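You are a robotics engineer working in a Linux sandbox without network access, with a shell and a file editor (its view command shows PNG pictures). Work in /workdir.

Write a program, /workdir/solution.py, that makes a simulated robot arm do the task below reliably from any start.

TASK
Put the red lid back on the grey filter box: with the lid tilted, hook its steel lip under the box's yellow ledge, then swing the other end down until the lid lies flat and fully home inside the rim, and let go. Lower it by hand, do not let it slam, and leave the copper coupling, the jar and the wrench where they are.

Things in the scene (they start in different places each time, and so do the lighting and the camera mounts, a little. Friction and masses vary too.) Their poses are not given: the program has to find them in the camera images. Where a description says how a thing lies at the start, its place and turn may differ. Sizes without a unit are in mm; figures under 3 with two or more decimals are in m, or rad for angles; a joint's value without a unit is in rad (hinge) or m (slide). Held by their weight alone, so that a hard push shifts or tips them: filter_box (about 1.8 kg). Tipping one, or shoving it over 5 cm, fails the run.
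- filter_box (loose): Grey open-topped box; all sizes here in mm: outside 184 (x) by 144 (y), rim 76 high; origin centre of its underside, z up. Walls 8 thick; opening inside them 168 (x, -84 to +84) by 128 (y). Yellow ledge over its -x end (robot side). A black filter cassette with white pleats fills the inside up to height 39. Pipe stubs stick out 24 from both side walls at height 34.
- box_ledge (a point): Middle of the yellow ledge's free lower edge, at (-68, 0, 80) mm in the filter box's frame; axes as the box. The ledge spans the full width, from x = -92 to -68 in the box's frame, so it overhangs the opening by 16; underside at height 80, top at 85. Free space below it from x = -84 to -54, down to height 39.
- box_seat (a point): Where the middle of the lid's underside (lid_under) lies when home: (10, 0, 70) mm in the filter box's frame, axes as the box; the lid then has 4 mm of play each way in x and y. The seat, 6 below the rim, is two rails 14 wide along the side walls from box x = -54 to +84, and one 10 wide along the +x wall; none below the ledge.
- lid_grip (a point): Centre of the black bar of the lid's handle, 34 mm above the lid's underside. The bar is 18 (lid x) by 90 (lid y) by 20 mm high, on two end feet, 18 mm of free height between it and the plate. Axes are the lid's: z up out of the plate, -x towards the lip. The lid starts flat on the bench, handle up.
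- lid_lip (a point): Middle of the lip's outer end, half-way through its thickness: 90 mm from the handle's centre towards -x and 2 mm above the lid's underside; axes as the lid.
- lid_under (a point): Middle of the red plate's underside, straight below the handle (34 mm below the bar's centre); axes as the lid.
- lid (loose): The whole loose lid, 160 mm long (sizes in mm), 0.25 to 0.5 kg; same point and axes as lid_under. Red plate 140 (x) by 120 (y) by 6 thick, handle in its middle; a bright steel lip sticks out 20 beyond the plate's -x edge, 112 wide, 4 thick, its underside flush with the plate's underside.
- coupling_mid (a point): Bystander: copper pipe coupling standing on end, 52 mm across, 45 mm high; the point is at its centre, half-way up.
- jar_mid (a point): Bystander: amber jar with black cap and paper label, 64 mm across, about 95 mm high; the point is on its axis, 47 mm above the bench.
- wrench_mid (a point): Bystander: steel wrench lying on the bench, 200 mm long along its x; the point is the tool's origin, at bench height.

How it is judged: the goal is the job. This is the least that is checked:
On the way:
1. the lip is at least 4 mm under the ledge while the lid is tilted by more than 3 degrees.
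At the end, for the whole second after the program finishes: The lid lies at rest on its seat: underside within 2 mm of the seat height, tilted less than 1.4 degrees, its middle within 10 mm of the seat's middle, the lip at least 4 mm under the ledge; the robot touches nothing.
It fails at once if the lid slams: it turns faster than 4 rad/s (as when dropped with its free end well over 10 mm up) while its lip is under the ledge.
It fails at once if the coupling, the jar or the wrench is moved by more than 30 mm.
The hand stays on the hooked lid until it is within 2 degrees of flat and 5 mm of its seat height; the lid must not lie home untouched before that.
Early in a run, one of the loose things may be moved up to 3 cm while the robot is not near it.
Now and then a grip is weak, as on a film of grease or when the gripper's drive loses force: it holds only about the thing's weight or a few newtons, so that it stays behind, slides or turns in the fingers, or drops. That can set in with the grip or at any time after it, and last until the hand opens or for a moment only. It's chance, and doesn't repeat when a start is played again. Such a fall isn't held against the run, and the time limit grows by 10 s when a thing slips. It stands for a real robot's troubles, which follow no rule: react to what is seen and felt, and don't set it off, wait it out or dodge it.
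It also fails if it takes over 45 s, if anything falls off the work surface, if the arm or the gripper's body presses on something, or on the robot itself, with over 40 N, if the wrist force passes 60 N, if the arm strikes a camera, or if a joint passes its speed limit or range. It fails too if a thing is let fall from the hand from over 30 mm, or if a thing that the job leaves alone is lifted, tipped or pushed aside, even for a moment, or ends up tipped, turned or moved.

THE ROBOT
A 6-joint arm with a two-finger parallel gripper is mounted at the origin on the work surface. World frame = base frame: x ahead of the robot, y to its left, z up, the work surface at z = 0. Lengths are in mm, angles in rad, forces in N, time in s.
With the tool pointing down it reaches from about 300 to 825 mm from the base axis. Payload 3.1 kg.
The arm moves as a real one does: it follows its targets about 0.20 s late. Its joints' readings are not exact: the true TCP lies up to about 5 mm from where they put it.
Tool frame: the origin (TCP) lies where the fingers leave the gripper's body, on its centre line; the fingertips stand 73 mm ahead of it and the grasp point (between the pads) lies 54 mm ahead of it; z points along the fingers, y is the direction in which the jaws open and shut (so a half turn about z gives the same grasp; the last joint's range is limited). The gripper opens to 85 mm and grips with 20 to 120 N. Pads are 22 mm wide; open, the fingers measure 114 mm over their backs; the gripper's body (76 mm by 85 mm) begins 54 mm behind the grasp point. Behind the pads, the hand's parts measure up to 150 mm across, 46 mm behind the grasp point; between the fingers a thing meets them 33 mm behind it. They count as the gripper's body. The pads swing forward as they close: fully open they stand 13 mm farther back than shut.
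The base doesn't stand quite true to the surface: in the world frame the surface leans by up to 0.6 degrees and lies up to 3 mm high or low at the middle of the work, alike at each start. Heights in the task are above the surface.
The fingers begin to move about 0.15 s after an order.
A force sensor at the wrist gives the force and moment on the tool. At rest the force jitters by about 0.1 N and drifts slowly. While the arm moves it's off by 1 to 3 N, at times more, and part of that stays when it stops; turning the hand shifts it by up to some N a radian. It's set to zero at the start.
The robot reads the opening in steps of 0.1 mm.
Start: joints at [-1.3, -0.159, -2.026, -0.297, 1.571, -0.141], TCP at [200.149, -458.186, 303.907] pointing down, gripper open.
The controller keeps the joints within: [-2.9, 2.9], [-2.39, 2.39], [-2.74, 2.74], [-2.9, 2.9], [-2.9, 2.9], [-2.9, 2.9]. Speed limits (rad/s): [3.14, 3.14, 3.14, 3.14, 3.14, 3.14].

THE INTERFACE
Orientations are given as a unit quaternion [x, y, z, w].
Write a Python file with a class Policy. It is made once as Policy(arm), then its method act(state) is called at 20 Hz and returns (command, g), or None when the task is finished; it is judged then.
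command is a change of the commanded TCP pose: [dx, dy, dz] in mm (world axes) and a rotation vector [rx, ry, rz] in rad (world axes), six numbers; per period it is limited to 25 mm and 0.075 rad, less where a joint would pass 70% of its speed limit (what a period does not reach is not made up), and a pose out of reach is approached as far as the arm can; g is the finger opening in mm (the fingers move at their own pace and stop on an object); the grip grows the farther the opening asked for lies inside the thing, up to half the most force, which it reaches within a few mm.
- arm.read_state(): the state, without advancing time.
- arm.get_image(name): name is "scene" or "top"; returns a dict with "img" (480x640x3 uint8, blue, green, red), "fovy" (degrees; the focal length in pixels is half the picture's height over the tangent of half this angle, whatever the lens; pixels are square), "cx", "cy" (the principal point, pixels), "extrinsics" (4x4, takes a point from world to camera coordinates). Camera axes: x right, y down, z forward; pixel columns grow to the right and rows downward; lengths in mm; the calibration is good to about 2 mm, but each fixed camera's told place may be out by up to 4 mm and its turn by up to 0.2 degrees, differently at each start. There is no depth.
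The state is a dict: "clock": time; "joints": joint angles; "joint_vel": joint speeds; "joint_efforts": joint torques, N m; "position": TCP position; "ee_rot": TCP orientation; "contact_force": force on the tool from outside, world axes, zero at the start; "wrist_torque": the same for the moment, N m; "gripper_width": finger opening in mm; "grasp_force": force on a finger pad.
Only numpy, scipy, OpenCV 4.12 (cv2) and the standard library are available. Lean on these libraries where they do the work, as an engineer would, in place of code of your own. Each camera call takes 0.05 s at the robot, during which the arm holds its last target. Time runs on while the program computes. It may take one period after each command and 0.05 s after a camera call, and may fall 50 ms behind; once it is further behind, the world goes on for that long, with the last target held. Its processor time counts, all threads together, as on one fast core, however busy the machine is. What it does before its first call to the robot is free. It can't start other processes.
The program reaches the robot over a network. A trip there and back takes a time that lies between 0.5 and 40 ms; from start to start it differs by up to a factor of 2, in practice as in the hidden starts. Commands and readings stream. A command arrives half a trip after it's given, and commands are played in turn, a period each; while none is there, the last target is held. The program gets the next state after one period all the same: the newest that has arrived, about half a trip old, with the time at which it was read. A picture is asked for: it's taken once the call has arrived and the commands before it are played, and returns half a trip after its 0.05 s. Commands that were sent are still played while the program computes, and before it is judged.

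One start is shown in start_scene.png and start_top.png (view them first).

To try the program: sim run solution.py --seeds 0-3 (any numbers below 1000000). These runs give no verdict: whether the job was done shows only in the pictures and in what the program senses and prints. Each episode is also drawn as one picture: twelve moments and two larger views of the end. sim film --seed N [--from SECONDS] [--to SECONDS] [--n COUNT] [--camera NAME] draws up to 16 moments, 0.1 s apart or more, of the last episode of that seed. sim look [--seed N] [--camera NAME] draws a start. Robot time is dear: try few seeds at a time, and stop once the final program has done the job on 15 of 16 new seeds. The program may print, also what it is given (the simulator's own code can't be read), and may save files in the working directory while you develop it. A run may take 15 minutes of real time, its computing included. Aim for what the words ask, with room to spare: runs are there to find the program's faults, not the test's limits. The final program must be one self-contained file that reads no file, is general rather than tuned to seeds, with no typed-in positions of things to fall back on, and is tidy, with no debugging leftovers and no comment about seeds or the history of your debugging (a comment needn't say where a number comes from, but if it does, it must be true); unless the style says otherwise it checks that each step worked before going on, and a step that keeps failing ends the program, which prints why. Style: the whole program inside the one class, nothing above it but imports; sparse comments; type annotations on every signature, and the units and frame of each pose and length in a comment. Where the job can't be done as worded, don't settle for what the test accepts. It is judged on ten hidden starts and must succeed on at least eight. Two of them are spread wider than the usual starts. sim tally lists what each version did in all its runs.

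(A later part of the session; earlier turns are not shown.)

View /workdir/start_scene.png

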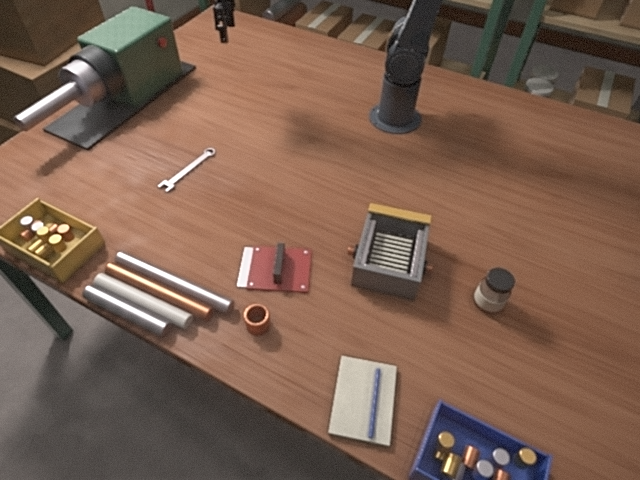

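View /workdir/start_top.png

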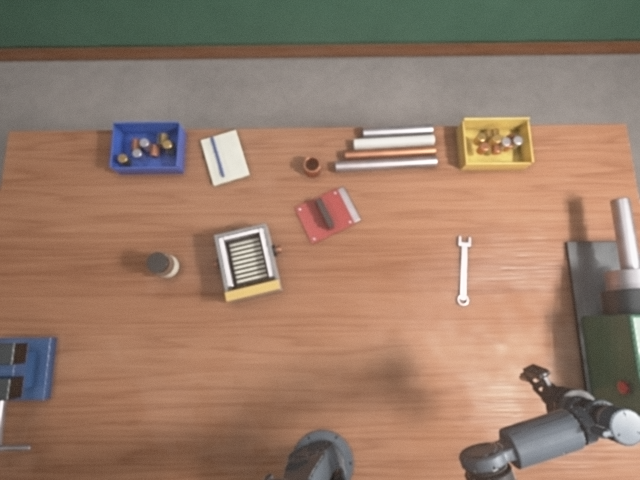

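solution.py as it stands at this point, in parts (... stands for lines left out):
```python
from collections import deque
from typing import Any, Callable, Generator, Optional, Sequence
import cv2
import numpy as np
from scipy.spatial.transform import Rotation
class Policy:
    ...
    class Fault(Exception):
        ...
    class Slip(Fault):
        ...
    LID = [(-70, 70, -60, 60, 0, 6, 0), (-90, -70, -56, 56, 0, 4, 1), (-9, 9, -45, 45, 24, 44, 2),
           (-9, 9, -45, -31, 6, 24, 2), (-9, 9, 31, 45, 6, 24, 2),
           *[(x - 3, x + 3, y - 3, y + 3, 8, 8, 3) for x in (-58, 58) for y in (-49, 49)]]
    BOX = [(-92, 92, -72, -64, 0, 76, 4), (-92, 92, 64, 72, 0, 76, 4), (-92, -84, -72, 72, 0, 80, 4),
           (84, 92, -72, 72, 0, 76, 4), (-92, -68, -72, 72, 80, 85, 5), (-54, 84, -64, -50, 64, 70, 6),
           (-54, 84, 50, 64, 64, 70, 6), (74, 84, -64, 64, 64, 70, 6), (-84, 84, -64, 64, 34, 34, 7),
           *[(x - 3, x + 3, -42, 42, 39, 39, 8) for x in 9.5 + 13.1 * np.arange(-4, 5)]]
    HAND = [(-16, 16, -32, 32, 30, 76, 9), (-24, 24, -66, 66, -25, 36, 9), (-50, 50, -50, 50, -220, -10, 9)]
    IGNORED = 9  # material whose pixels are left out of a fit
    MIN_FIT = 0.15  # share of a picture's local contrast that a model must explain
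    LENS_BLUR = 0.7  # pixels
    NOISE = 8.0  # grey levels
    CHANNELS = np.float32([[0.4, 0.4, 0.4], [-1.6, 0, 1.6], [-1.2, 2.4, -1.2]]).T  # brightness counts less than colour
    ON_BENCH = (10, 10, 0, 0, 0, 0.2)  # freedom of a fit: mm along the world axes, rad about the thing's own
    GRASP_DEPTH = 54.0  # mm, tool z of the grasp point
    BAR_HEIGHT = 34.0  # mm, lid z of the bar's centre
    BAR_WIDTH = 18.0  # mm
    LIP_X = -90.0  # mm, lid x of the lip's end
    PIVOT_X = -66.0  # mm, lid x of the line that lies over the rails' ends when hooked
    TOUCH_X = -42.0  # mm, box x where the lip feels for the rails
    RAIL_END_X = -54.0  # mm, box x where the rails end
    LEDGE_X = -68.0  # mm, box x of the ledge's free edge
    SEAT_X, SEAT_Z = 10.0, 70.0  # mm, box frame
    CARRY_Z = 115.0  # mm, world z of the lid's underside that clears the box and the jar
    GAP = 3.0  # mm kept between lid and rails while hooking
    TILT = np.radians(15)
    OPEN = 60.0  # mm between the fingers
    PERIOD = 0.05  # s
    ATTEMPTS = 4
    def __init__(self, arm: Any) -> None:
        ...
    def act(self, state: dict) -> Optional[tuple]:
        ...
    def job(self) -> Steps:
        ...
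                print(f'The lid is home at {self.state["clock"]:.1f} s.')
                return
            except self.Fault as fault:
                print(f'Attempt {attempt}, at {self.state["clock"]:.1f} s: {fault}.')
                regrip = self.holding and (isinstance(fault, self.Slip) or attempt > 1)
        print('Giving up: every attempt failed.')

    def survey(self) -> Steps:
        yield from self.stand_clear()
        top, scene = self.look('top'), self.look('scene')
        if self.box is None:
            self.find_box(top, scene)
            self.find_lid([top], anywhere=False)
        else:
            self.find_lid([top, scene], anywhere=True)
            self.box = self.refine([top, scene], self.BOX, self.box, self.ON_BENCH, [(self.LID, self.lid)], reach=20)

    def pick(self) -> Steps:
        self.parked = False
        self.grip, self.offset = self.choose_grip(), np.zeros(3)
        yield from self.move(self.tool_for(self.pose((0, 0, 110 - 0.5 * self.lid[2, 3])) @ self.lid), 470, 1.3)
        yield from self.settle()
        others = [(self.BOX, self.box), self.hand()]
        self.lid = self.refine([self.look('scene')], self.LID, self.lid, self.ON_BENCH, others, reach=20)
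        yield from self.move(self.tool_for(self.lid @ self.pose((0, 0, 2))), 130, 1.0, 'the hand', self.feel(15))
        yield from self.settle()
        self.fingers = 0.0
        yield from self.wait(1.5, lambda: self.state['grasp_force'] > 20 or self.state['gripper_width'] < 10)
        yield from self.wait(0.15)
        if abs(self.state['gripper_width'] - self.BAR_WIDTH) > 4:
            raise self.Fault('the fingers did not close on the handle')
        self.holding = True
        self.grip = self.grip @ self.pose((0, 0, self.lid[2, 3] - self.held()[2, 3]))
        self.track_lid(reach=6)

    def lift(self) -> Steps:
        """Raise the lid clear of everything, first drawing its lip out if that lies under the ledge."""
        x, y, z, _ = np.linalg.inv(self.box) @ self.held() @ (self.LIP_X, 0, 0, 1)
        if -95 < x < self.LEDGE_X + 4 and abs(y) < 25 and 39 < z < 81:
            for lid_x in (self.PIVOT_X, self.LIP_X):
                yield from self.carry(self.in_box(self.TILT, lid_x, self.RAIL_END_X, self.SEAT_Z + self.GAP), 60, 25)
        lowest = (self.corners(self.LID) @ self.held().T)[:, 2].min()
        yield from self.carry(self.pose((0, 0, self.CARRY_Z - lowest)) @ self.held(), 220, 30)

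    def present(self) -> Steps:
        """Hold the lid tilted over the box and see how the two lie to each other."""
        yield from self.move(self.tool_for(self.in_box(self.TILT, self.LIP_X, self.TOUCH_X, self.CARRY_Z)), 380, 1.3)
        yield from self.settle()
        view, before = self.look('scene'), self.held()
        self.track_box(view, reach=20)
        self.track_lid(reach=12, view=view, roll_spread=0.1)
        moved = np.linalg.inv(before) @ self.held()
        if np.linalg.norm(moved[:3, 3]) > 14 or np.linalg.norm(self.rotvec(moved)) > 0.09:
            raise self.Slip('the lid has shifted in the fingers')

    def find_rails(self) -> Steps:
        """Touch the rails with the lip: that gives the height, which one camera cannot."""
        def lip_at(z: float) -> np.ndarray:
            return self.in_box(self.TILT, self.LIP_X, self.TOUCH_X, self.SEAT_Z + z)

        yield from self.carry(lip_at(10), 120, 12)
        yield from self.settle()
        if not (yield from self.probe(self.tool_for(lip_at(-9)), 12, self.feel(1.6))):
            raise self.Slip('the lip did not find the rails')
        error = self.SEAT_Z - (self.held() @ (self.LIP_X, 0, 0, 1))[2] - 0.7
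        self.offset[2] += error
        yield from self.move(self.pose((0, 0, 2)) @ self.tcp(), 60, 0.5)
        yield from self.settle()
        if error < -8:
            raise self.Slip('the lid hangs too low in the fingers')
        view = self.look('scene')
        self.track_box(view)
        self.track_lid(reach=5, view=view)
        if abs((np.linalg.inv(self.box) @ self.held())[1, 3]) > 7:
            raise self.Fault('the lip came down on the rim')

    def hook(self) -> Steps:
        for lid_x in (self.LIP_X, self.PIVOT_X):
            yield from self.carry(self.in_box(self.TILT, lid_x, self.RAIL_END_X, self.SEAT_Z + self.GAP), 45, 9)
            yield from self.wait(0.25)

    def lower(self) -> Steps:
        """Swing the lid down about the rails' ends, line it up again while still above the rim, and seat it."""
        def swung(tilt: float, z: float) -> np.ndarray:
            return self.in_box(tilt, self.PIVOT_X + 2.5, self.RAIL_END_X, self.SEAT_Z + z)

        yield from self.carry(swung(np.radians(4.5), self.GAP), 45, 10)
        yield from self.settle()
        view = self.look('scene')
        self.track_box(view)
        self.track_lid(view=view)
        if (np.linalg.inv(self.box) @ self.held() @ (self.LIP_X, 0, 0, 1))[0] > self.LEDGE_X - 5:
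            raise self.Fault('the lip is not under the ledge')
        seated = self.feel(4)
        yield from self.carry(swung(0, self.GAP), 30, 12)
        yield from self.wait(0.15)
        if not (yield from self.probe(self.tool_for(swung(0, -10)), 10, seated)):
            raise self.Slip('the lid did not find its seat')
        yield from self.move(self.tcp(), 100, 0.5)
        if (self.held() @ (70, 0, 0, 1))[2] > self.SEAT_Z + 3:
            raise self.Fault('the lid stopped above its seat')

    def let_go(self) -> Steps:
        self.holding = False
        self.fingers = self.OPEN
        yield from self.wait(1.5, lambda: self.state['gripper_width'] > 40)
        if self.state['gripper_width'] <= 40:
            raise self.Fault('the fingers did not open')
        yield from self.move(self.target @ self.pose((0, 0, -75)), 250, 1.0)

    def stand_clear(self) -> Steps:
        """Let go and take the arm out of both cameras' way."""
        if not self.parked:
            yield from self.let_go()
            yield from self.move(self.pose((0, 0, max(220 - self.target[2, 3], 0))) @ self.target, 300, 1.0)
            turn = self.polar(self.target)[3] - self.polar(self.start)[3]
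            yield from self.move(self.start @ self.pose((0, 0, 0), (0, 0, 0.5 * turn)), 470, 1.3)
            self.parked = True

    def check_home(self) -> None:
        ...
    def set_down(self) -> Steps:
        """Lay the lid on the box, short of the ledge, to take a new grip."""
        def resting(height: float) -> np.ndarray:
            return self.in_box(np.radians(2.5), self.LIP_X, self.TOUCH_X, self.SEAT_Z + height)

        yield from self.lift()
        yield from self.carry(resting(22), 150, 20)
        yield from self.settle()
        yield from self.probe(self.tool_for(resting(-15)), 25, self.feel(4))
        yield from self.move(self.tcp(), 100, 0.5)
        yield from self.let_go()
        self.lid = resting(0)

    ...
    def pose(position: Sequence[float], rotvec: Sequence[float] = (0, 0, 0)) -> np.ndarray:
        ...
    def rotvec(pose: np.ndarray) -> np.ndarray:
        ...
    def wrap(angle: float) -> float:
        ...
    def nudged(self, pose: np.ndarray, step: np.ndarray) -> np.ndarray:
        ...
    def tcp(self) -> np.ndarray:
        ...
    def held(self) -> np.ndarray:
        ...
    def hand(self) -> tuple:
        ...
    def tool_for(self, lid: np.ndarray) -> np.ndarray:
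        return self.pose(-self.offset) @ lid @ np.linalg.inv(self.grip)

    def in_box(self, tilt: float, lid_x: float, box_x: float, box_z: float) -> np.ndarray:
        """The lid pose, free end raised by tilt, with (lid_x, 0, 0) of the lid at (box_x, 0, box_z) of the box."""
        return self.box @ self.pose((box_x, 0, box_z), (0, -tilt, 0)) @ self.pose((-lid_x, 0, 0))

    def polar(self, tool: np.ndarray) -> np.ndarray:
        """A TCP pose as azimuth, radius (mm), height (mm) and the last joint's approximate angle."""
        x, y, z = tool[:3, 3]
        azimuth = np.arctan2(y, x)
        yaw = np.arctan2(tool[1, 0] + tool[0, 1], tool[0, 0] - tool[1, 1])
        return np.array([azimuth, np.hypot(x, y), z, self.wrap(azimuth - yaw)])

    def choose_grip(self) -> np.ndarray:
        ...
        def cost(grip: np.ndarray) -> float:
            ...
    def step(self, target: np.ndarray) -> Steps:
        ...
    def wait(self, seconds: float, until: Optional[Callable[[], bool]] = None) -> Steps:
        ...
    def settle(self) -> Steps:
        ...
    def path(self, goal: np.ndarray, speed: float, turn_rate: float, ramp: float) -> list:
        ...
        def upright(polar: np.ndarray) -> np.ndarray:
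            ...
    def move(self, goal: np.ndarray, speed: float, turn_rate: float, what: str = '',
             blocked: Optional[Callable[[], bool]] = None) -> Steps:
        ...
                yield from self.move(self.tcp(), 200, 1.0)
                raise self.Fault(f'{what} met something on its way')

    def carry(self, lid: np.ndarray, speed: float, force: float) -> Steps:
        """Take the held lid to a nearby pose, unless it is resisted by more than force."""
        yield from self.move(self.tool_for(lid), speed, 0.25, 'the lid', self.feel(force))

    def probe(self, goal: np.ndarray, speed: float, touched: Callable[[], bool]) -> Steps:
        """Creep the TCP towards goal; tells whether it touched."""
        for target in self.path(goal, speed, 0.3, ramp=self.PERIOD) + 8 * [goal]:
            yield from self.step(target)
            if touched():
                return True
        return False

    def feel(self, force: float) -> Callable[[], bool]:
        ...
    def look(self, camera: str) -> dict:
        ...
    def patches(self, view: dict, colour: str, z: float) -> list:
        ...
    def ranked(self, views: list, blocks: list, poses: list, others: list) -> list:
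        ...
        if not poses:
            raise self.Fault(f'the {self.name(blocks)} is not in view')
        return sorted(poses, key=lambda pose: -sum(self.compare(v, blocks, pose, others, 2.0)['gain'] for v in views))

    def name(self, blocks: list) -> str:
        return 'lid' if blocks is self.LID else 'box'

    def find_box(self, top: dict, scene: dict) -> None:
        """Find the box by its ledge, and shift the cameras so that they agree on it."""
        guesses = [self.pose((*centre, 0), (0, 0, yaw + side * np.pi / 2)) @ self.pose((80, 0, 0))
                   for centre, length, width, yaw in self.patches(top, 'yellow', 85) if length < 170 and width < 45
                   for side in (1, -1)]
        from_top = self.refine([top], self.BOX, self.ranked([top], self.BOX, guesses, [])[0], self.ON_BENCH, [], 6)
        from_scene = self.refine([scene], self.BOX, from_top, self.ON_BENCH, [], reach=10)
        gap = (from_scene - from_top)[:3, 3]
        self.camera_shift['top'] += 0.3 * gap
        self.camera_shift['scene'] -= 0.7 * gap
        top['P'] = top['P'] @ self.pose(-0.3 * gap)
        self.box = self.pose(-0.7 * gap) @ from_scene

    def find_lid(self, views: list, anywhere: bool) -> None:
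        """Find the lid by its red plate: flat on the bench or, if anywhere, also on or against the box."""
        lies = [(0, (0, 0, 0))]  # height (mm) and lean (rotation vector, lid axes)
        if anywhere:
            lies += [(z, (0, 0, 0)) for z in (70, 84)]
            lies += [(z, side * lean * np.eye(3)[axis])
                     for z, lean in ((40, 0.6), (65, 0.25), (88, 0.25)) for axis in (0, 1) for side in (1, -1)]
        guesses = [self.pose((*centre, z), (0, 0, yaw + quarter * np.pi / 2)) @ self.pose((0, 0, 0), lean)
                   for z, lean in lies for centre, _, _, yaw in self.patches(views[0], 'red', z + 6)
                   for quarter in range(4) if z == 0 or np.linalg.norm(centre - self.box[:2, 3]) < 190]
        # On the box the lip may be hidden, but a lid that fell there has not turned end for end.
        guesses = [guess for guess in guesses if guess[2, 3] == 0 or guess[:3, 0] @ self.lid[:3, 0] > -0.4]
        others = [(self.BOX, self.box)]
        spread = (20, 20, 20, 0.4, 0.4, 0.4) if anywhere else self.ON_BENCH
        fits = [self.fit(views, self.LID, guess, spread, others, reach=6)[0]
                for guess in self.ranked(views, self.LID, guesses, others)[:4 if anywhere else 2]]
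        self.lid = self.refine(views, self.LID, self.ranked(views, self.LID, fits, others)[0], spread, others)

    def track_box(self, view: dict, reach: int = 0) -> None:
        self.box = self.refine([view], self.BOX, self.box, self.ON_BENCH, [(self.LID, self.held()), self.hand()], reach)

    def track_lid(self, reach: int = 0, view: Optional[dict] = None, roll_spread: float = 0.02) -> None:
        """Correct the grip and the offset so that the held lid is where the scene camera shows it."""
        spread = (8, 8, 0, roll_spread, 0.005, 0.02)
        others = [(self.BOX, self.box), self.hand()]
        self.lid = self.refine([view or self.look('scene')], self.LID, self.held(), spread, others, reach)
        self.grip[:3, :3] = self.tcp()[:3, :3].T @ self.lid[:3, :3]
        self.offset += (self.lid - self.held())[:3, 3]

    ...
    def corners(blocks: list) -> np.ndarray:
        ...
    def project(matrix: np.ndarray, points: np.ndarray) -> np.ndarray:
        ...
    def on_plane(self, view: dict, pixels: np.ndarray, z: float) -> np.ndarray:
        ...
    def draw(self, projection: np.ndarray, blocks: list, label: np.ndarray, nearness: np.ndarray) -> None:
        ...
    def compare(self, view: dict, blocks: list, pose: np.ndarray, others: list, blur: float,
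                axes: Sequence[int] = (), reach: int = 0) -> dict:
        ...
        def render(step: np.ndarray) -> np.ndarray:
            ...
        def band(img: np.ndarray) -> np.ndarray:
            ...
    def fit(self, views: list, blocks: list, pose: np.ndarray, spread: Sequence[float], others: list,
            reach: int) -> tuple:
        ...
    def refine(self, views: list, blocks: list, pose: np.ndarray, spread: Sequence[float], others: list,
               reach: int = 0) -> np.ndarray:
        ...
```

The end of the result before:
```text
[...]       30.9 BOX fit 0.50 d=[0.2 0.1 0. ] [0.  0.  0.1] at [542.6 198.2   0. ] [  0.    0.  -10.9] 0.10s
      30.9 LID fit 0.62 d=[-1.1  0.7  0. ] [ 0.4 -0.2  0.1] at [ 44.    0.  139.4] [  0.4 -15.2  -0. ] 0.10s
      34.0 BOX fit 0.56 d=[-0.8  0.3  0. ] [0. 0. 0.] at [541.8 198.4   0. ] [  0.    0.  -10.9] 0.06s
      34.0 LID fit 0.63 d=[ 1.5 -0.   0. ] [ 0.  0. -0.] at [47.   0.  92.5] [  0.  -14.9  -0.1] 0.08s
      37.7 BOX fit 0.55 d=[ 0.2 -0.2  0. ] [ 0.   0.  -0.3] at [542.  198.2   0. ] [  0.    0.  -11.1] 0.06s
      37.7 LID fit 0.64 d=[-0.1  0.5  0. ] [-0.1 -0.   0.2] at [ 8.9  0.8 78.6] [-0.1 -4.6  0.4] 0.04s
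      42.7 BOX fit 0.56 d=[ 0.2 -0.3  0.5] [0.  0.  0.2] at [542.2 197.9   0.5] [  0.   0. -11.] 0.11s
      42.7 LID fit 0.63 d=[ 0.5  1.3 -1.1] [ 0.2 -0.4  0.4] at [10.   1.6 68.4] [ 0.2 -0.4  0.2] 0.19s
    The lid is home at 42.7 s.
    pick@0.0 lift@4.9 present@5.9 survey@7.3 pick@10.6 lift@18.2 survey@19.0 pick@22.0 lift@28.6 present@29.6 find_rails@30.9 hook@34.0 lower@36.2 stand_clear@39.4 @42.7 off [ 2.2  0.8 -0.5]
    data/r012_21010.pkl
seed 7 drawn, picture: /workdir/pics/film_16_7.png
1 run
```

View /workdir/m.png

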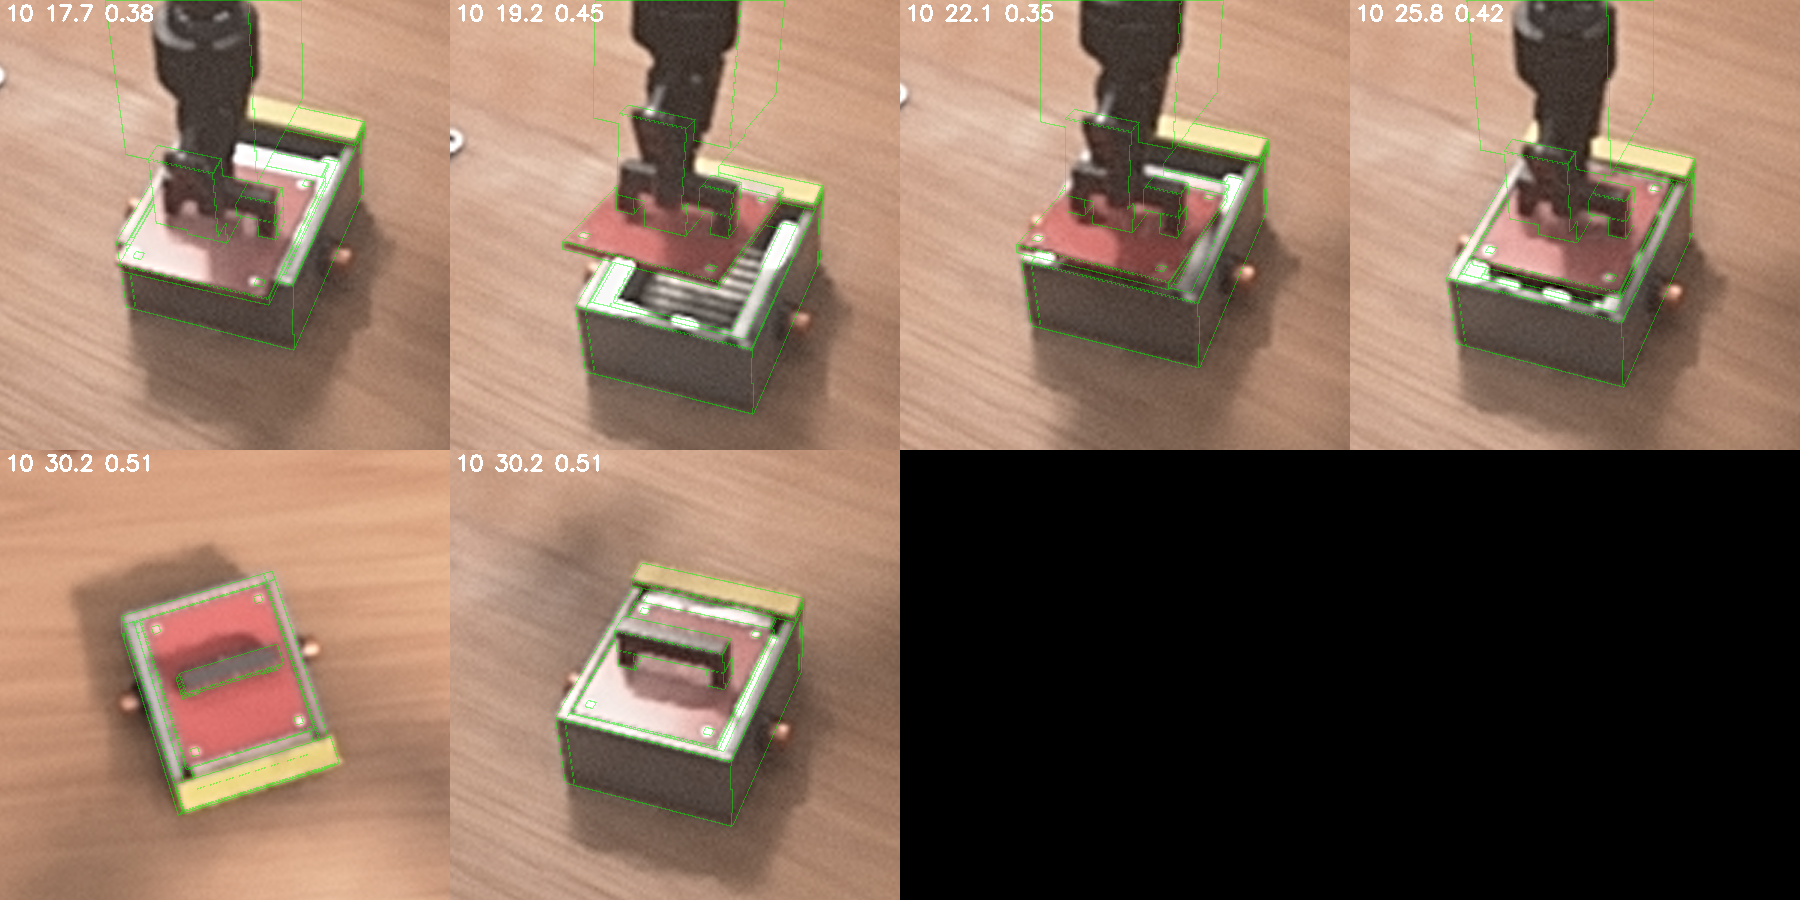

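```bash
cd /workdir; export OPENBLAS_NUM_THREADS=1; python3 - <<'E'
s=open('solution.py').read()
def rep(a,b):
    global s
    assert s.count(a)==1,(s.count(a),a); s=s.replace(a,b)
def between(a,b,new):
    global s
    i=s.index(a);j=s.index(b);s=s[:i]+new+s[j:]
between("    def survey(","    def lift(",'''    def survey(self) -> Steps:
        yield from self.stand_clear()
        views = [self.look('top'), self.look('scene')]
        if self.box is None:
            self.find_box(*views)
            self.find_lid(views, anywhere=False)
        else:
            self.find_lid(views, anywhere=True)
            self.box = self.refine(views, self.BOX, self.box, self.ON_BENCH, [(self.LID, self.lid)], reach=20)

    def pick(self) -> Steps:
        self.parked = False
        self.grip, self.offset = self.choose_grip(), np.zeros(3)
        hover = self.pose((0, 0, 110 - 0.5 * self.lid[2, 3])) @ self.lid
        yield from self.move(self.tool_for(hover), speed=470, turn_rate=1.3)
        yield from self.settle()
        others = [(self.BOX, self.box), self.hand()]
        self.lid = self.refine([self.look('scene')], self.LID, self.lid, self.ON_BENCH, others, reach=20)
        yield from self.move(self.tool_for(self.lid @ self.pose((0, 0, 2))), speed=130, force=15)
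        yield from self.settle()
        yield from self.close()
        if not self.firm():
            yield from self.open()
            yield from self.close()
        if not self.firm():
            raise self.Fault('the fingers have no firm hold on the handle')
        self.grip = self.grip @ self.pose((0, 0, self.lid[2, 3] - self.held()[2, 3]))
        self.track_lid(self.look('scene'), reach=14)
        if np.linalg.norm(self.offset) > 18:
            raise self.Fault('the fingers are off the middle of the handle')
        self.holding = True

''')
between("    def let_go(","    def stand_clear(",'''    def let_go(self) -> Steps:
        self.holding = False
        yield from self.open()
        yield from self.move(self.target @ self.pose((0, 0, -75)), speed=250)

''')
rep("    def path(",'''    def open(self) -> Steps:
        self.fingers = self.OPEN
        yield from self.wait(1.5, lambda: self.state['gripper_width'] > 40)
        if self.state['gripper_width'] <= 40:
            raise self.Fault('the fingers did not open')

    def close(self) -> Steps:
        self.fingers = 0.0
        yield from self.wait(0.9, self.firm)
        yield from self.wait(0.15)

    def firm(self) -> bool:
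        return abs(self.state['gripper_width'] - self.BAR_WIDTH) < 4 and self.state['grasp_force'] > 20

    def path(''')
between("    def move(","    def probe(",'''    def move(self, goal: np.ndarray, speed: float, turn_rate: float = 1.0, force: float = np.inf) -> Steps:
        """Take the TCP to goal, unless it is resisted by more than force."""
        blocked = self.feel(force)
        for target in self.path(goal, speed, turn_rate, ramp=0.4):
            yield from self.step(target)
            if blocked():
                yield from self.move(self.tcp(), speed=200)
                raise self.Fault(f'the {"lid" if self.holding else "hand"} met something on its way')

    def carry(self, lid: np.ndarray, speed: float, force: float) -> Steps:
        """Take the held lid to a nearby pose, turning it slowly."""
        yield from self.move(self.tool_for(lid), speed, turn_rate=0.25, force=force)

''')
between("    def probe(","    def feel(",'''    def probe(self, lid: np.ndarray, speed: float, touched: Callable[[], bool]) -> Steps:
        """Creep the held lid towards a pose; tells whether it touched."""
        targets = self.path(self.tool_for(lid), speed, turn_rate=0.25, ramp=self.PERIOD)
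        for target in targets + 8 * targets[-1:]:
            yield from self.step(target)
            if touched():
                return True
        return False

''')
rep("self.probe(self.tool_for(lip_at(-9)), 12, self.feel(1.6))","self.probe(lip_at(-9), speed=12, touched=self.feel(1.6))")
rep("self.probe(self.tool_for(swung(0, -10)), 10, seated)","self.probe(swung(0, -10), speed=10, touched=seated)")
rep("self.probe(self.tool_for(resting(-15)), 25, self.feel(4))","self.probe(resting(-15), speed=25, touched=self.feel(4))")
s=s.replace("self.move(self.tcp(), 100, 0.5)","self.move(self.tcp(), speed=100)")
rep("self.tcp(), 60, 0.5)","self.tcp(), speed=60)")
rep("self.target, 300, 1.0)","self.target, speed=300)")
rep("0.5 * turn)), 470, 1.3)","0.5 * turn)), speed=470, turn_rate=1.3)")
rep("""        yield from self.move(self.tool_for(self.in_box(self.TILT, self.LIP_X, self.TOUCH_X, self.CARRY_Z)), 380, 1.3)
""","""        over = self.in_box(self.TILT, self.LIP_X, self.TOUCH_X, self.CARRY_Z)
        yield from self.move(self.tool_for(over), speed=380, turn_rate=1.3)
""")
rep("""                yield from self.carry(self.in_box(self.TILT, lid_x, self.RAIL_END_X, self.SEAT_Z + self.GAP), 60, 25)""","""                yield from self.carry(self.sliding(lid_x), speed=60, force=20)""")
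rep("""self.carry(self.in_box(self.TILT, lid_x, self.RAIL_END_X, self.SEAT_Z + self.GAP), 45, 9)""","self.carry(self.sliding(lid_x), speed=45, force=9)")
rep("    def polar(",'''    def sliding(self, lid_x: float) -> np.ndarray:
        """The tilted lid's pose with its line at lid_x just above the rails' ends."""
        return self.in_box(self.TILT, lid_x, self.RAIL_END_X, self.SEAT_Z + self.GAP)

    def polar(''')
rep("self.held(), 220, 30)","self.held(), speed=220, force=20)")
rep("lip_at(10), 120, 12)","lip_at(10), speed=120, force=12)")
rep("self.GAP), 45, 10)","self.GAP), speed=45, force=10)")
rep("self.GAP), 30, 12)","self.GAP), speed=30, force=12)")
rep("resting(22), 150, 20)","resting(22), speed=150, force=20)")
rep("self.track_lid(reach=12, view=view, roll_spread=0.1)","self.track_lid(view, reach=12, roll_spread=0.1)")
rep("self.track_lid(reach=5, view=view)","self.track_lid(view, reach=5)")
rep("self.track_lid(view=view)","self.track_lid(view)")
rep("def track_lid(self, reach: int = 0, view: Optional[dict] = None,","def track_lid(self, view: dict, reach: int = 0,")
rep("[view or self.look('scene')]","[view]")
rep("""self.rotvec(moved)) > 0.09:
            raise self.Slip('the lid has shifted in the fingers')""","""self.rotvec(moved)) > 0.09 or not self.firm():
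            raise self.Slip('the lid is loose in the fingers')""")
rep("""        if error < -8:
            raise self.Slip('the lid hangs too low in the fingers')""","""        if error < -8 or not self.firm():
            raise self.Slip('the lid is loose in the fingers')""")
rep("""        error = self.SEAT_Z - (self.held() @ (self.LIP_X, 0, 0, 1))[2] - 0.7
""","""        error = self.SEAT_Z - self.GIVE - (self.held() @ (self.LIP_X, 0, 0, 1))[2]
""")
rep("    TILT =","    GIVE = 0.7  # mm that the hand goes on before a touch is felt\n    TILT =")
between("    def find_box(","    def track_box(",'''    def find_box(self, top: dict, scene: dict) -> None:
        """Find the box by its ledge, and shift the cameras so that they agree on it."""
        guesses = [self.pose((*centre, 0), (0, 0, yaw + side * np.pi / 2)) @ self.pose((80, 0, 0))
                   for view in (top, scene) for centre, length, width, yaw in self.patches(view, 'yellow', 85)
                   for side in (1, -1) if length < 170 and width < 45]
        fits = [self.fit([top], self.BOX, guess, self.ON_BENCH, [], reach=10) for guess in guesses]
        from_top = self.ranked([top], self.BOX, [pose for pose, _ in fits], [])[0]
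        from_scene = self.refine([scene], self.BOX, from_top, self.ON_BENCH, [], reach=10)
        gap = (from_scene - from_top)[:3, 3]
        self.camera_shift = {'top': 0.3 * gap, 'scene': -0.7 * gap}
        for view, shift in zip((top, scene), self.camera_shift.values()):
            view['P'] = view['P'] @ self.pose(-shift)
        self.box = self.pose(self.camera_shift['scene']) @ from_scene

    def find_lid(self, views: list, anywhere: bool) -> None:
        """Find the lid by its red plate: flat on the bench or, if anywhere, also on or against the box."""
        def guesses(view: dict, z: float, lean: Sequence[float]) -> list:
            return [self.pose((*centre, z), (0, 0, yaw + quarter * np.pi / 2)) @ self.pose((0, 0, 0), lean)
                    for centre, _, _, yaw in self.patches(view, 'red', z + 6) for quarter in range(4)]

        poses = [pose for view in views for pose in guesses(view, 0, (0, 0, 0))]
        if anywhere:
            lies = [(70, (0, 0, 0)), (84, (0, 0, 0))]  # world z and lean (rotation vector, lid axes)
            lies += [(z, side * lean * np.eye(3)[axis])
                     for z, lean in ((40, 0.6), (65, 0.25), (88, 0.25)) for axis in (0, 1) for side in (1, -1)]
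            # On the box the lip may be hidden, but a lid that fell there has not turned end for end.
            poses += [pose for lie in lies for pose in guesses(views[0], *lie)
                      if np.linalg.norm((pose - self.box)[:2, 3]) < 190 and pose[:3, 0] @ self.lid[:3, 0] > -0.4]
        others = [(self.BOX, self.box)]
        spread = (20, 20, 20, 0.4, 0.4, 0.4) if anywhere else self.ON_BENCH
        fits = [self.fit(views, self.LID, pose, spread, others, reach=6)[0]
                for pose in self.ranked(views, self.LID, poses, others)[:4]]
        self.lid = self.refine(views, self.LID, self.ranked(views, self.LID, fits, others)[0], spread, others)

''')
open('solution.py','w').write(s)
E
cat > off.py <<'E'
import pickle,glob,numpy as np,time
from solution import Policy
np.set_printoptions(suppress=True,linewidth=200)
for f in sorted(glob.glob('data/r*')):
    L=pickle.load(open(f,'rb'));J=np.array([s[0]['joints'] for s in L['st']])
    out=[]
    for notop in(0,1):
        class A:
            def get_image(s,n): return [x[2] for x in L['shots'] if x[1]==n][0]
        p=Policy(A());v=[p.look('top'),p.look('scene')]
        if notop: o=p.patches;p.patches=lambda w,c,z:[] if w is v[0] else o(w,c,z)
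        t=time.process_time()
        try:
            p.find_box(*v);p.find_lid(v,False)
            out.append([np.r_[X[:2,3],np.degrees(p.rotvec(X)[2])].round(0) for X in(p.box,p.lid)]+[round(time.process_time()-t,2)])
        except p.Fault as e: out.append([e])
    print(f[5:9],*out[0],'|',*out[1],np.abs(J).max(0).round(1))
E
python3 off.py; awk 'length>120' solution.py; sed -n 1,330p solution.py
```

```text
r000 [ 602. -145.  -19.] [ 532.  312. -160.] 0.84 | [ 602. -145.  -19.] [ 532.  312. -160.] 0.73 [1.3 0.6 2.2 1.3 1.8 1.6]
r001 [ 602. -145.  -19.] [ 532.  312. -160.] 0.83 | [ 602. -145.  -19.] [ 532.  312. -160.] 0.73 [1.3 0.5 2.1 1.1 1.7 1.6]
r002 [433. 275.  18.] [ 587. -130.  -84.] 1.73 | [433. 275.  18.] [ 587. -130.  -84.] 1.56 [1.3 0.5 2.4 1.2 1.6 1.5]
r003 [ 554. -229.  -16.] [532. 165. 143.] 1.22 | [ 554. -230.  -17.] [532. 165. 143.] 1.1 [1.3 0.5 2.1 1.1 1.7 1.4]
r004 [558. 179.   1.] [ 454.  -83. -106.] 0.97 | [558. 179.   1.] [ 454.  -83. -106.] 1.01 [1.3 0.4 2.4 1.2 1.6 1.4]
r005 [ 564. -240.    9.] [ 483.  212. -109.] 1.27 | [ 564. -240.    9.] [ 483.  212. -109.] 1.12 [1.3 0.4 2.3 1.  1.8 2.3]
r006 [ 420. -274.  -16.] [654. 182.  36.] 1.35 | the box is not seen where it should be [1.3 0.7 2.4 1.2 1.7 2. ]
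r007 [551. 212.   3.] [ 505. -181.   75.] 1.38 | [551. 212.   3.] [ 505. -181.   75.] 1.33 [1.3 0.4 2.2 1.1 1.7 1.8]
r008 [444. 228.  -8.] [500. -39. 111.] 2.26 | [444. 228.  -8.] [500. -39. 111.] 2.2 [1.3 0.3 2.4 1.2 1.7 2.1]
r009 [ 459. -191.   -5.] [593.  89. 111.] 1.6 | [ 459. -191.   -5.] [593.  89. 111.] 1.52 [1.3 0.5 2.4 1.2 1.7 1.6]
r010 [ 508. -108.   12.] [558. 135.  32.] 0.79 | [ 508. -109.   12.] [558. 135.  32.] 0.71 [1.3 0.5 2.4 1.1 1.7 2.1]
r011 [519. 190. -11.] [541. -31.  79.] 1.56 | [519. 190. -11.] [541. -31.  79.] 1.38 [1.3 0.4 2.2 1.1 1.6 2. ]
r012 [519. 190. -11.] [541. -31.  79.] 1.5 | [519. 190. -11.] [541. -31.  79.] 1.34 [1.3 0.5 2.2 1.1 1.6 1.9]
from collections import deque
from typing import Any, Callable, Generator, Optional, Sequence

import cv2
import numpy as np
from scipy.spatial.transform import Rotation


class Policy:
    """Hooks the lid under the filter box's ledge and lowers it onto its seat.

    Lengths are in mm, angles in rad, forces in N. A pose is a 4x4 matrix, in the world frame unless noted.
    """

    class Fault(Exception):
        """A step did not work."""

    class Slip(Fault):
        """The lid is still in the hand, but the grip is not to be trusted."""

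    Steps = Generator[tuple, None, Any]

    # Blocks (x0, x1, y0, y1, z0, z1, material), mm in the lid's, the box's and the tool's own frame.
    LID = [(-70, 70, -60, 60, 0, 6, 0), (-90, -70, -56, 56, 0, 4, 1), (-9, 9, -45, 45, 24, 44, 2),
           (-9, 9, -45, -31, 6, 24, 2), (-9, 9, 31, 45, 6, 24, 2),
           *[(x - 3, x + 3, y - 3, y + 3, 8, 8, 3) for x in (-58, 58) for y in (-49, 49)]]
    BOX = [(-92, 92, -72, -64, 0, 76, 4), (-92, 92, 64, 72, 0, 76, 4), (-92, -84, -72, 72, 0, 80, 4),
           (84, 92, -72, 72, 0, 76, 4), (-92, -68, -72, 72, 80, 85, 5), (-54, 84, -64, -50, 64, 70, 6),
           (-54, 84, 50, 64, 64, 70, 6), (74, 84, -64, 64, 64, 70, 6), (-84, 84, -64, 64, 34, 34, 7),
           *[(x - 3, x + 3, -42, 42, 39, 39, 8) for x in 9.5 + 13.1 * np.arange(-4, 5)]]
    HAND = [(-16, 16, -32, 32, 30, 76, 9), (-24, 24, -66, 66, -25, 36, 9), (-50, 50, -50, 50, -220, -10, 9)]
    IGNORED = 9  # material whose pixels are left out of a fit
    MIN_FIT = 0.15  # share of a picture's local contrast that a model must explain
    LENS_BLUR = 0.7  # pixels
    NOISE = 8.0  # grey levels
    CHANNELS = np.float32([[0.4, 0.4, 0.4], [-1.6, 0, 1.6], [-1.2, 2.4, -1.2]]).T  # brightness counts less than colour
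    ON_BENCH = (10, 10, 0, 0, 0, 0.2)  # freedom of a fit: mm along the world axes, rad about the thing's own

    GRASP_DEPTH = 54.0  # mm, tool z of the grasp point
    BAR_HEIGHT = 34.0  # mm, lid z of the bar's centre
    BAR_WIDTH = 18.0  # mm
    LIP_X = -90.0  # mm, lid x of the lip's end
    PIVOT_X = -66.0  # mm, lid x of the line that lies over the rails' ends when hooked
    TOUCH_X = -42.0  # mm, box x where the lip feels for the rails
    RAIL_END_X = -54.0  # mm, box x where the rails end
    LEDGE_X = -68.0  # mm, box x of the ledge's free edge
    SEAT_X, SEAT_Z = 10.0, 70.0  # mm, box frame
    CARRY_Z = 115.0  # mm, world z of the lid's underside that clears the box and the jar
    GAP = 3.0  # mm kept between lid and rails while hooking
    GIVE = 0.7  # mm that the hand goes on before a touch is felt
    TILT = np.radians(15)
    OPEN = 60.0  # mm between the fingers
    PERIOD = 0.05  # s
    ATTEMPTS = 4

    def __init__(self, arm: Any) -> None:
        cv2.setNumThreads(1)
        self.arm = arm
        self.state: dict = {}
        self.forces: deque = deque(maxlen=4)
        self.start = self.pose((200.149, -458.186, 303.907), (0, 0, -1.159)) @ self.pose((0, 0, 0), (np.pi, 0, 0))
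        self.target = self.start  # commanded TCP pose; the controller begins at the robot's stated start pose
        self.parked = True
        self.fingers = self.OPEN
        self.holding = False
        self.camera_shift = {'top': np.zeros(3), 'scene': np.zeros(3)}  # mm, world; makes the cameras agree
        self.box: Optional[np.ndarray] = None  # pose as the cameras see it
        self.lid = np.eye(4)  # pose as the cameras see it
        self.grip = np.eye(4)  # lid pose in the tool frame
        self.offset = np.zeros(3)  # mm, world; where the cameras see the hand less where the joints put it
        self.steps = self.job()

    def act(self, state: dict) -> Optional[tuple]:
        self.state = state
        self.forces.append(np.array(state['contact_force']))
        return next(self.steps, None)

    # The job

    def job(self) -> Steps:
        regrip = False
        for attempt in range(1, self.ATTEMPTS + 1):
            try:
                if regrip:
                    yield from self.set_down()
                elif not self.holding:
                    yield from self.survey()
                if not self.holding:
                    yield from self.pick()
                yield from self.lift()
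                yield from self.present()
                yield from self.find_rails()
                yield from self.hook()
                yield from self.lower()
                yield from self.stand_clear()
                self.check_home()
                print(f'The lid is home at {self.state["clock"]:.1f} s.')
                return
            except self.Fault as fault:
                print(f'Attempt {attempt}, at {self.state["clock"]:.1f} s: {fault}.')
                regrip = self.holding and (isinstance(fault, self.Slip) or attempt > 1)
        print('Giving up: every attempt failed.')

    def survey(self) -> Steps:
        yield from self.stand_clear()
        views = [self.look('top'), self.look('scene')]
        if self.box is None:
            self.find_box(*views)
            self.find_lid(views, anywhere=False)
        else:
            self.find_lid(views, anywhere=True)
            self.box = self.refine(views, self.BOX, self.box, self.ON_BENCH, [(self.LID, self.lid)], reach=20)

    def pick(self) -> Steps:
        self.parked = False
        self.grip, self.offset = self.choose_grip(), np.zeros(3)
        hover = self.pose((0, 0, 110 - 0.5 * self.lid[2, 3])) @ self.lid
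        yield from self.move(self.tool_for(hover), speed=470, turn_rate=1.3)
        yield from self.settle()
        others = [(self.BOX, self.box), self.hand()]
        self.lid = self.refine([self.look('scene')], self.LID, self.lid, self.ON_BENCH, others, reach=20)
        yield from self.move(self.tool_for(self.lid @ self.pose((0, 0, 2))), speed=130, force=15)
        yield from self.settle()
        yield from self.close()
        if not self.firm():
            yield from self.open()
            yield from self.close()
        if not self.firm():
            raise self.Fault('the fingers have no firm hold on the handle')
        self.grip = self.grip @ self.pose((0, 0, self.lid[2, 3] - self.held()[2, 3]))
        self.track_lid(self.look('scene'), reach=14)
        if np.linalg.norm(self.offset) > 18:
            raise self.Fault('the fingers are off the middle of the handle')
        self.holding = True

    def lift(self) -> Steps:
        """Raise the lid clear of everything, first drawing its lip out if that lies under the ledge."""
        x, y, z, _ = np.linalg.inv(self.box) @ self.held() @ (self.LIP_X, 0, 0, 1)
        if -95 < x < self.LEDGE_X + 4 and abs(y) < 25 and 39 < z < 81:
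            for lid_x in (self.PIVOT_X, self.LIP_X):
                yield from self.carry(self.sliding(lid_x), speed=60, force=20)
        lowest = (self.corners(self.LID) @ self.held().T)[:, 2].min()
        yield from self.carry(self.pose((0, 0, self.CARRY_Z - lowest)) @ self.held(), speed=220, force=20)

    def present(self) -> Steps:
        """Hold the lid tilted over the box and see how the two lie to each other."""
        over = self.in_box(self.TILT, self.LIP_X, self.TOUCH_X, self.CARRY_Z)
        yield from self.move(self.tool_for(over), speed=380, turn_rate=1.3)
        yield from self.settle()
        view, before = self.look('scene'), self.held()
        self.track_box(view, reach=20)
        self.track_lid(view, reach=12, roll_spread=0.1)
        moved = np.linalg.inv(before) @ self.held()
        if np.linalg.norm(moved[:3, 3]) > 14 or np.linalg.norm(self.rotvec(moved)) > 0.09 or not self.firm():
            raise self.Slip('the lid is loose in the fingers')

    def find_rails(self) -> Steps:
        """Touch the rails with the lip: that gives the height, which one camera cannot."""
        def lip_at(z: float) -> np.ndarray:
            return self.in_box(self.TILT, self.LIP_X, self.TOUCH_X, self.SEAT_Z + z)

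        yield from self.carry(lip_at(10), speed=120, force=12)
        yield from self.settle()
        if not (yield from self.probe(lip_at(-9), speed=12, touched=self.feel(1.6))):
            raise self.Slip('the lip did not find the rails')
        error = self.SEAT_Z - self.GIVE - (self.held() @ (self.LIP_X, 0, 0, 1))[2]
        self.offset[2] += error
        yield from self.move(self.pose((0, 0, 2)) @ self.tcp(), speed=60)
        yield from self.settle()
        if error < -8 or not self.firm():
            raise self.Slip('the lid is loose in the fingers')
        view = self.look('scene')
        self.track_box(view)
        self.track_lid(view, reach=5)
        if abs((np.linalg.inv(self.box) @ self.held())[1, 3]) > 7:
            raise self.Fault('the lip came down on the rim')

    def hook(self) -> Steps:
        for lid_x in (self.LIP_X, self.PIVOT_X):
            yield from self.carry(self.sliding(lid_x), speed=45, force=9)
            yield from self.wait(0.25)

    def lower(self) -> Steps:
        """Swing the lid down about the rails' ends, line it up again while still above the rim, and seat it."""
        def swung(tilt: float, z: float) -> np.ndarray:
            return self.in_box(tilt, self.PIVOT_X + 2.5, self.RAIL_END_X, self.SEAT_Z + z)

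        yield from self.carry(swung(np.radians(4.5), self.GAP), speed=45, force=10)
        yield from self.settle()
        view = self.look('scene')
        self.track_box(view)
        self.track_lid(view)
        if (np.linalg.inv(self.box) @ self.held() @ (self.LIP_X, 0, 0, 1))[0] > self.LEDGE_X - 5:
            raise self.Fault('the lip is not under the ledge')
        seated = self.feel(4)
        yield from self.carry(swung(0, self.GAP), speed=30, force=12)
        yield from self.wait(0.15)
        if not (yield from self.probe(swung(0, -10), speed=10, touched=seated)):
            raise self.Slip('the lid did not find its seat')
        yield from self.move(self.tcp(), speed=100)
        if (self.held() @ (70, 0, 0, 1))[2] > self.SEAT_Z + 3:
            raise self.Fault('the lid stopped above its seat')

    def let_go(self) -> Steps:
        self.holding = False
        yield from self.open()
        yield from self.move(self.target @ self.pose((0, 0, -75)), speed=250)

    def stand_clear(self) -> Steps:
        """Let go and take the arm out of both cameras' way."""
        if not self.parked:
            yield from self.let_go()
            yield from self.move(self.pose((0, 0, max(220 - self.target[2, 3], 0))) @ self.target, speed=300)
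            turn = self.polar(self.target)[3] - self.polar(self.start)[3]
            yield from self.move(self.start @ self.pose((0, 0, 0), (0, 0, 0.5 * turn)), speed=470, turn_rate=1.3)
            self.parked = True

    def check_home(self) -> None:
        views, home = [self.look('top'), self.look('scene')], self.in_box(0, 0, self.SEAT_X, self.SEAT_Z)
        self.box = self.refine(views, self.BOX, self.box, (5, 5, 5, 0, 0, 0.1), [(self.LID, home)])
        self.lid = self.refine(views, self.LID, home, (8, 8, 8, 0.1, 0.1, 0.1), [(self.BOX, self.box)])
        error = np.linalg.inv(self.in_box(0, 0, self.SEAT_X, self.SEAT_Z)) @ self.lid
        highest = max((error @ (x, y, 0, 1))[2] for x in (-70, 70) for y in (-60, 60))
        if np.abs(error[:3, 3]).max() > 6.5 or highest > 4:
            raise self.Fault('the lid does not lie home')

    def set_down(self) -> Steps:
        """Lay the lid on the box, short of the ledge, to take a new grip."""
        def resting(height: float) -> np.ndarray:
            return self.in_box(np.radians(2.5), self.LIP_X, self.TOUCH_X, self.SEAT_Z + height)

        yield from self.lift()
        yield from self.carry(resting(22), speed=150, force=20)
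        yield from self.settle()
        yield from self.probe(resting(-15), speed=25, touched=self.feel(4))
        yield from self.move(self.tcp(), speed=100)
        yield from self.let_go()
        self.lid = resting(0)

    # Poses

    @staticmethod
    def pose(position: Sequence[float], rotvec: Sequence[float] = (0, 0, 0)) -> np.ndarray:
        pose = np.eye(4)
        pose[:3, :3] = cv2.Rodrigues(np.array(rotvec, float))[0]
        pose[:3, 3] = position
        return pose

    @staticmethod
    def rotvec(pose: np.ndarray) -> np.ndarray:
        return Rotation.from_matrix(pose[:3, :3]).as_rotvec()

    @staticmethod
    def wrap(angle: float) -> float:
        return (angle + np.pi) % (2 * np.pi) - np.pi

    def nudged(self, pose: np.ndarray, step: np.ndarray) -> np.ndarray:
        """Shift by step[:3] (mm, world axes) and turn by step[3:] (rad, the pose's own axes)."""
        return self.pose(step[:3]) @ pose @ self.pose((0, 0, 0), step[3:])

    def tcp(self) -> np.ndarray:
        return self.pose(self.state['position'], Rotation.from_quat(self.state['ee_rot']).as_rotvec())

    def held(self) -> np.ndarray:
        return self.pose(self.offset) @ self.tcp() @ self.grip

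    def hand(self) -> tuple:
        return self.HAND, self.pose(self.offset) @ self.tcp()

    def tool_for(self, lid: np.ndarray) -> np.ndarray:
        return self.pose(-self.offset) @ lid @ np.linalg.inv(self.grip)

    def in_box(self, tilt: float, lid_x: float, box_x: float, box_z: float) -> np.ndarray:
        """The lid pose, free end raised by tilt, with (lid_x, 0, 0) of the lid at (box_x, 0, box_z) of the box."""
        return self.box @ self.pose((box_x, 0, box_z), (0, -tilt, 0)) @ self.pose((-lid_x, 0, 0))

    def sliding(self, lid_x: float) -> np.ndarray:
        """The tilted lid's pose with its line at lid_x just above the rails' ends."""
        return self.in_box(self.TILT, lid_x, self.RAIL_END_X, self.SEAT_Z + self.GAP)

    def polar(self, tool: np.ndarray) -> np.ndarray:
        """A TCP pose as azimuth, radius (mm), height (mm) and the last joint's approximate angle."""
        x, y, z = tool[:3, 3]
        azimuth = np.arctan2(y, x)
        yaw = np.arctan2(tool[1, 0] + tool[0, 1], tool[0, 0] - tool[1, 1])
        return np.array([azimuth, np.hypot(x, y), z, self.wrap(azimuth - yaw)])

    def choose_grip(self) -> np.ndarray:
        """Of the two grips across the bar, the one that keeps the last joint in range with the least turning."""
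        def cost(grip: np.ndarray) -> float:
            lids = self.lid, self.in_box(0, 0, self.SEAT_X, self.SEAT_Z)
            pick, place = (self.polar(lid @ np.linalg.inv(grip))[3] for lid in lids)
            return abs(pick - place) + 100 * max(0, abs(pick) - 2.6, abs(place) - 2.6)

        origin = (0, 0, self.GRASP_DEPTH + self.BAR_HEIGHT)
        return min((self.pose(origin, np.array([1, side, 0]) * np.pi / 2 ** 0.5) for side in (1, -1)), key=cost)

    # Motion

    def step(self, target: np.ndarray) -> Steps:
        command = np.r_[target[:3, 3] - self.target[:3, 3], self.rotvec(target @ np.linalg.inv(self.target))]
        self.target = target
        yield command, self.fingers
        if self.holding and self.state['gripper_width'] < self.BAR_WIDTH - 5:
            self.holding, self.lid = False, self.held()
            raise self.Fault('the lid slipped out of the fingers')

    def wait(self, seconds: float, until: Optional[Callable[[], bool]] = None) -> Steps:
        for _ in range(round(seconds / self.PERIOD)):
            yield from self.step(self.target)
            if until and until():
                return

    def settle(self) -> Steps:
        yield from self.wait(0.2)
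        yield from self.wait(1.0, lambda: np.abs(self.state['joint_vel']).max() < 0.015)

    def open(self) -> Steps:
        self.fingers = self.OPEN
        yield from self.wait(1.5, lambda: self.state['gripper_width'] > 40)
        if self.state['gripper_width'] <= 40:
            raise self.Fault('the fingers did not open')

    def close(self) -> Steps:
        self.fingers = 0.0
        yield from self.wait(0.9, self.firm)
        yield from self.wait(0.15)

    def firm(self) -> bool:
        return abs(self.state['gripper_width'] - self.BAR_WIDTH) < 4 and self.state['grasp_force'] > 20
```

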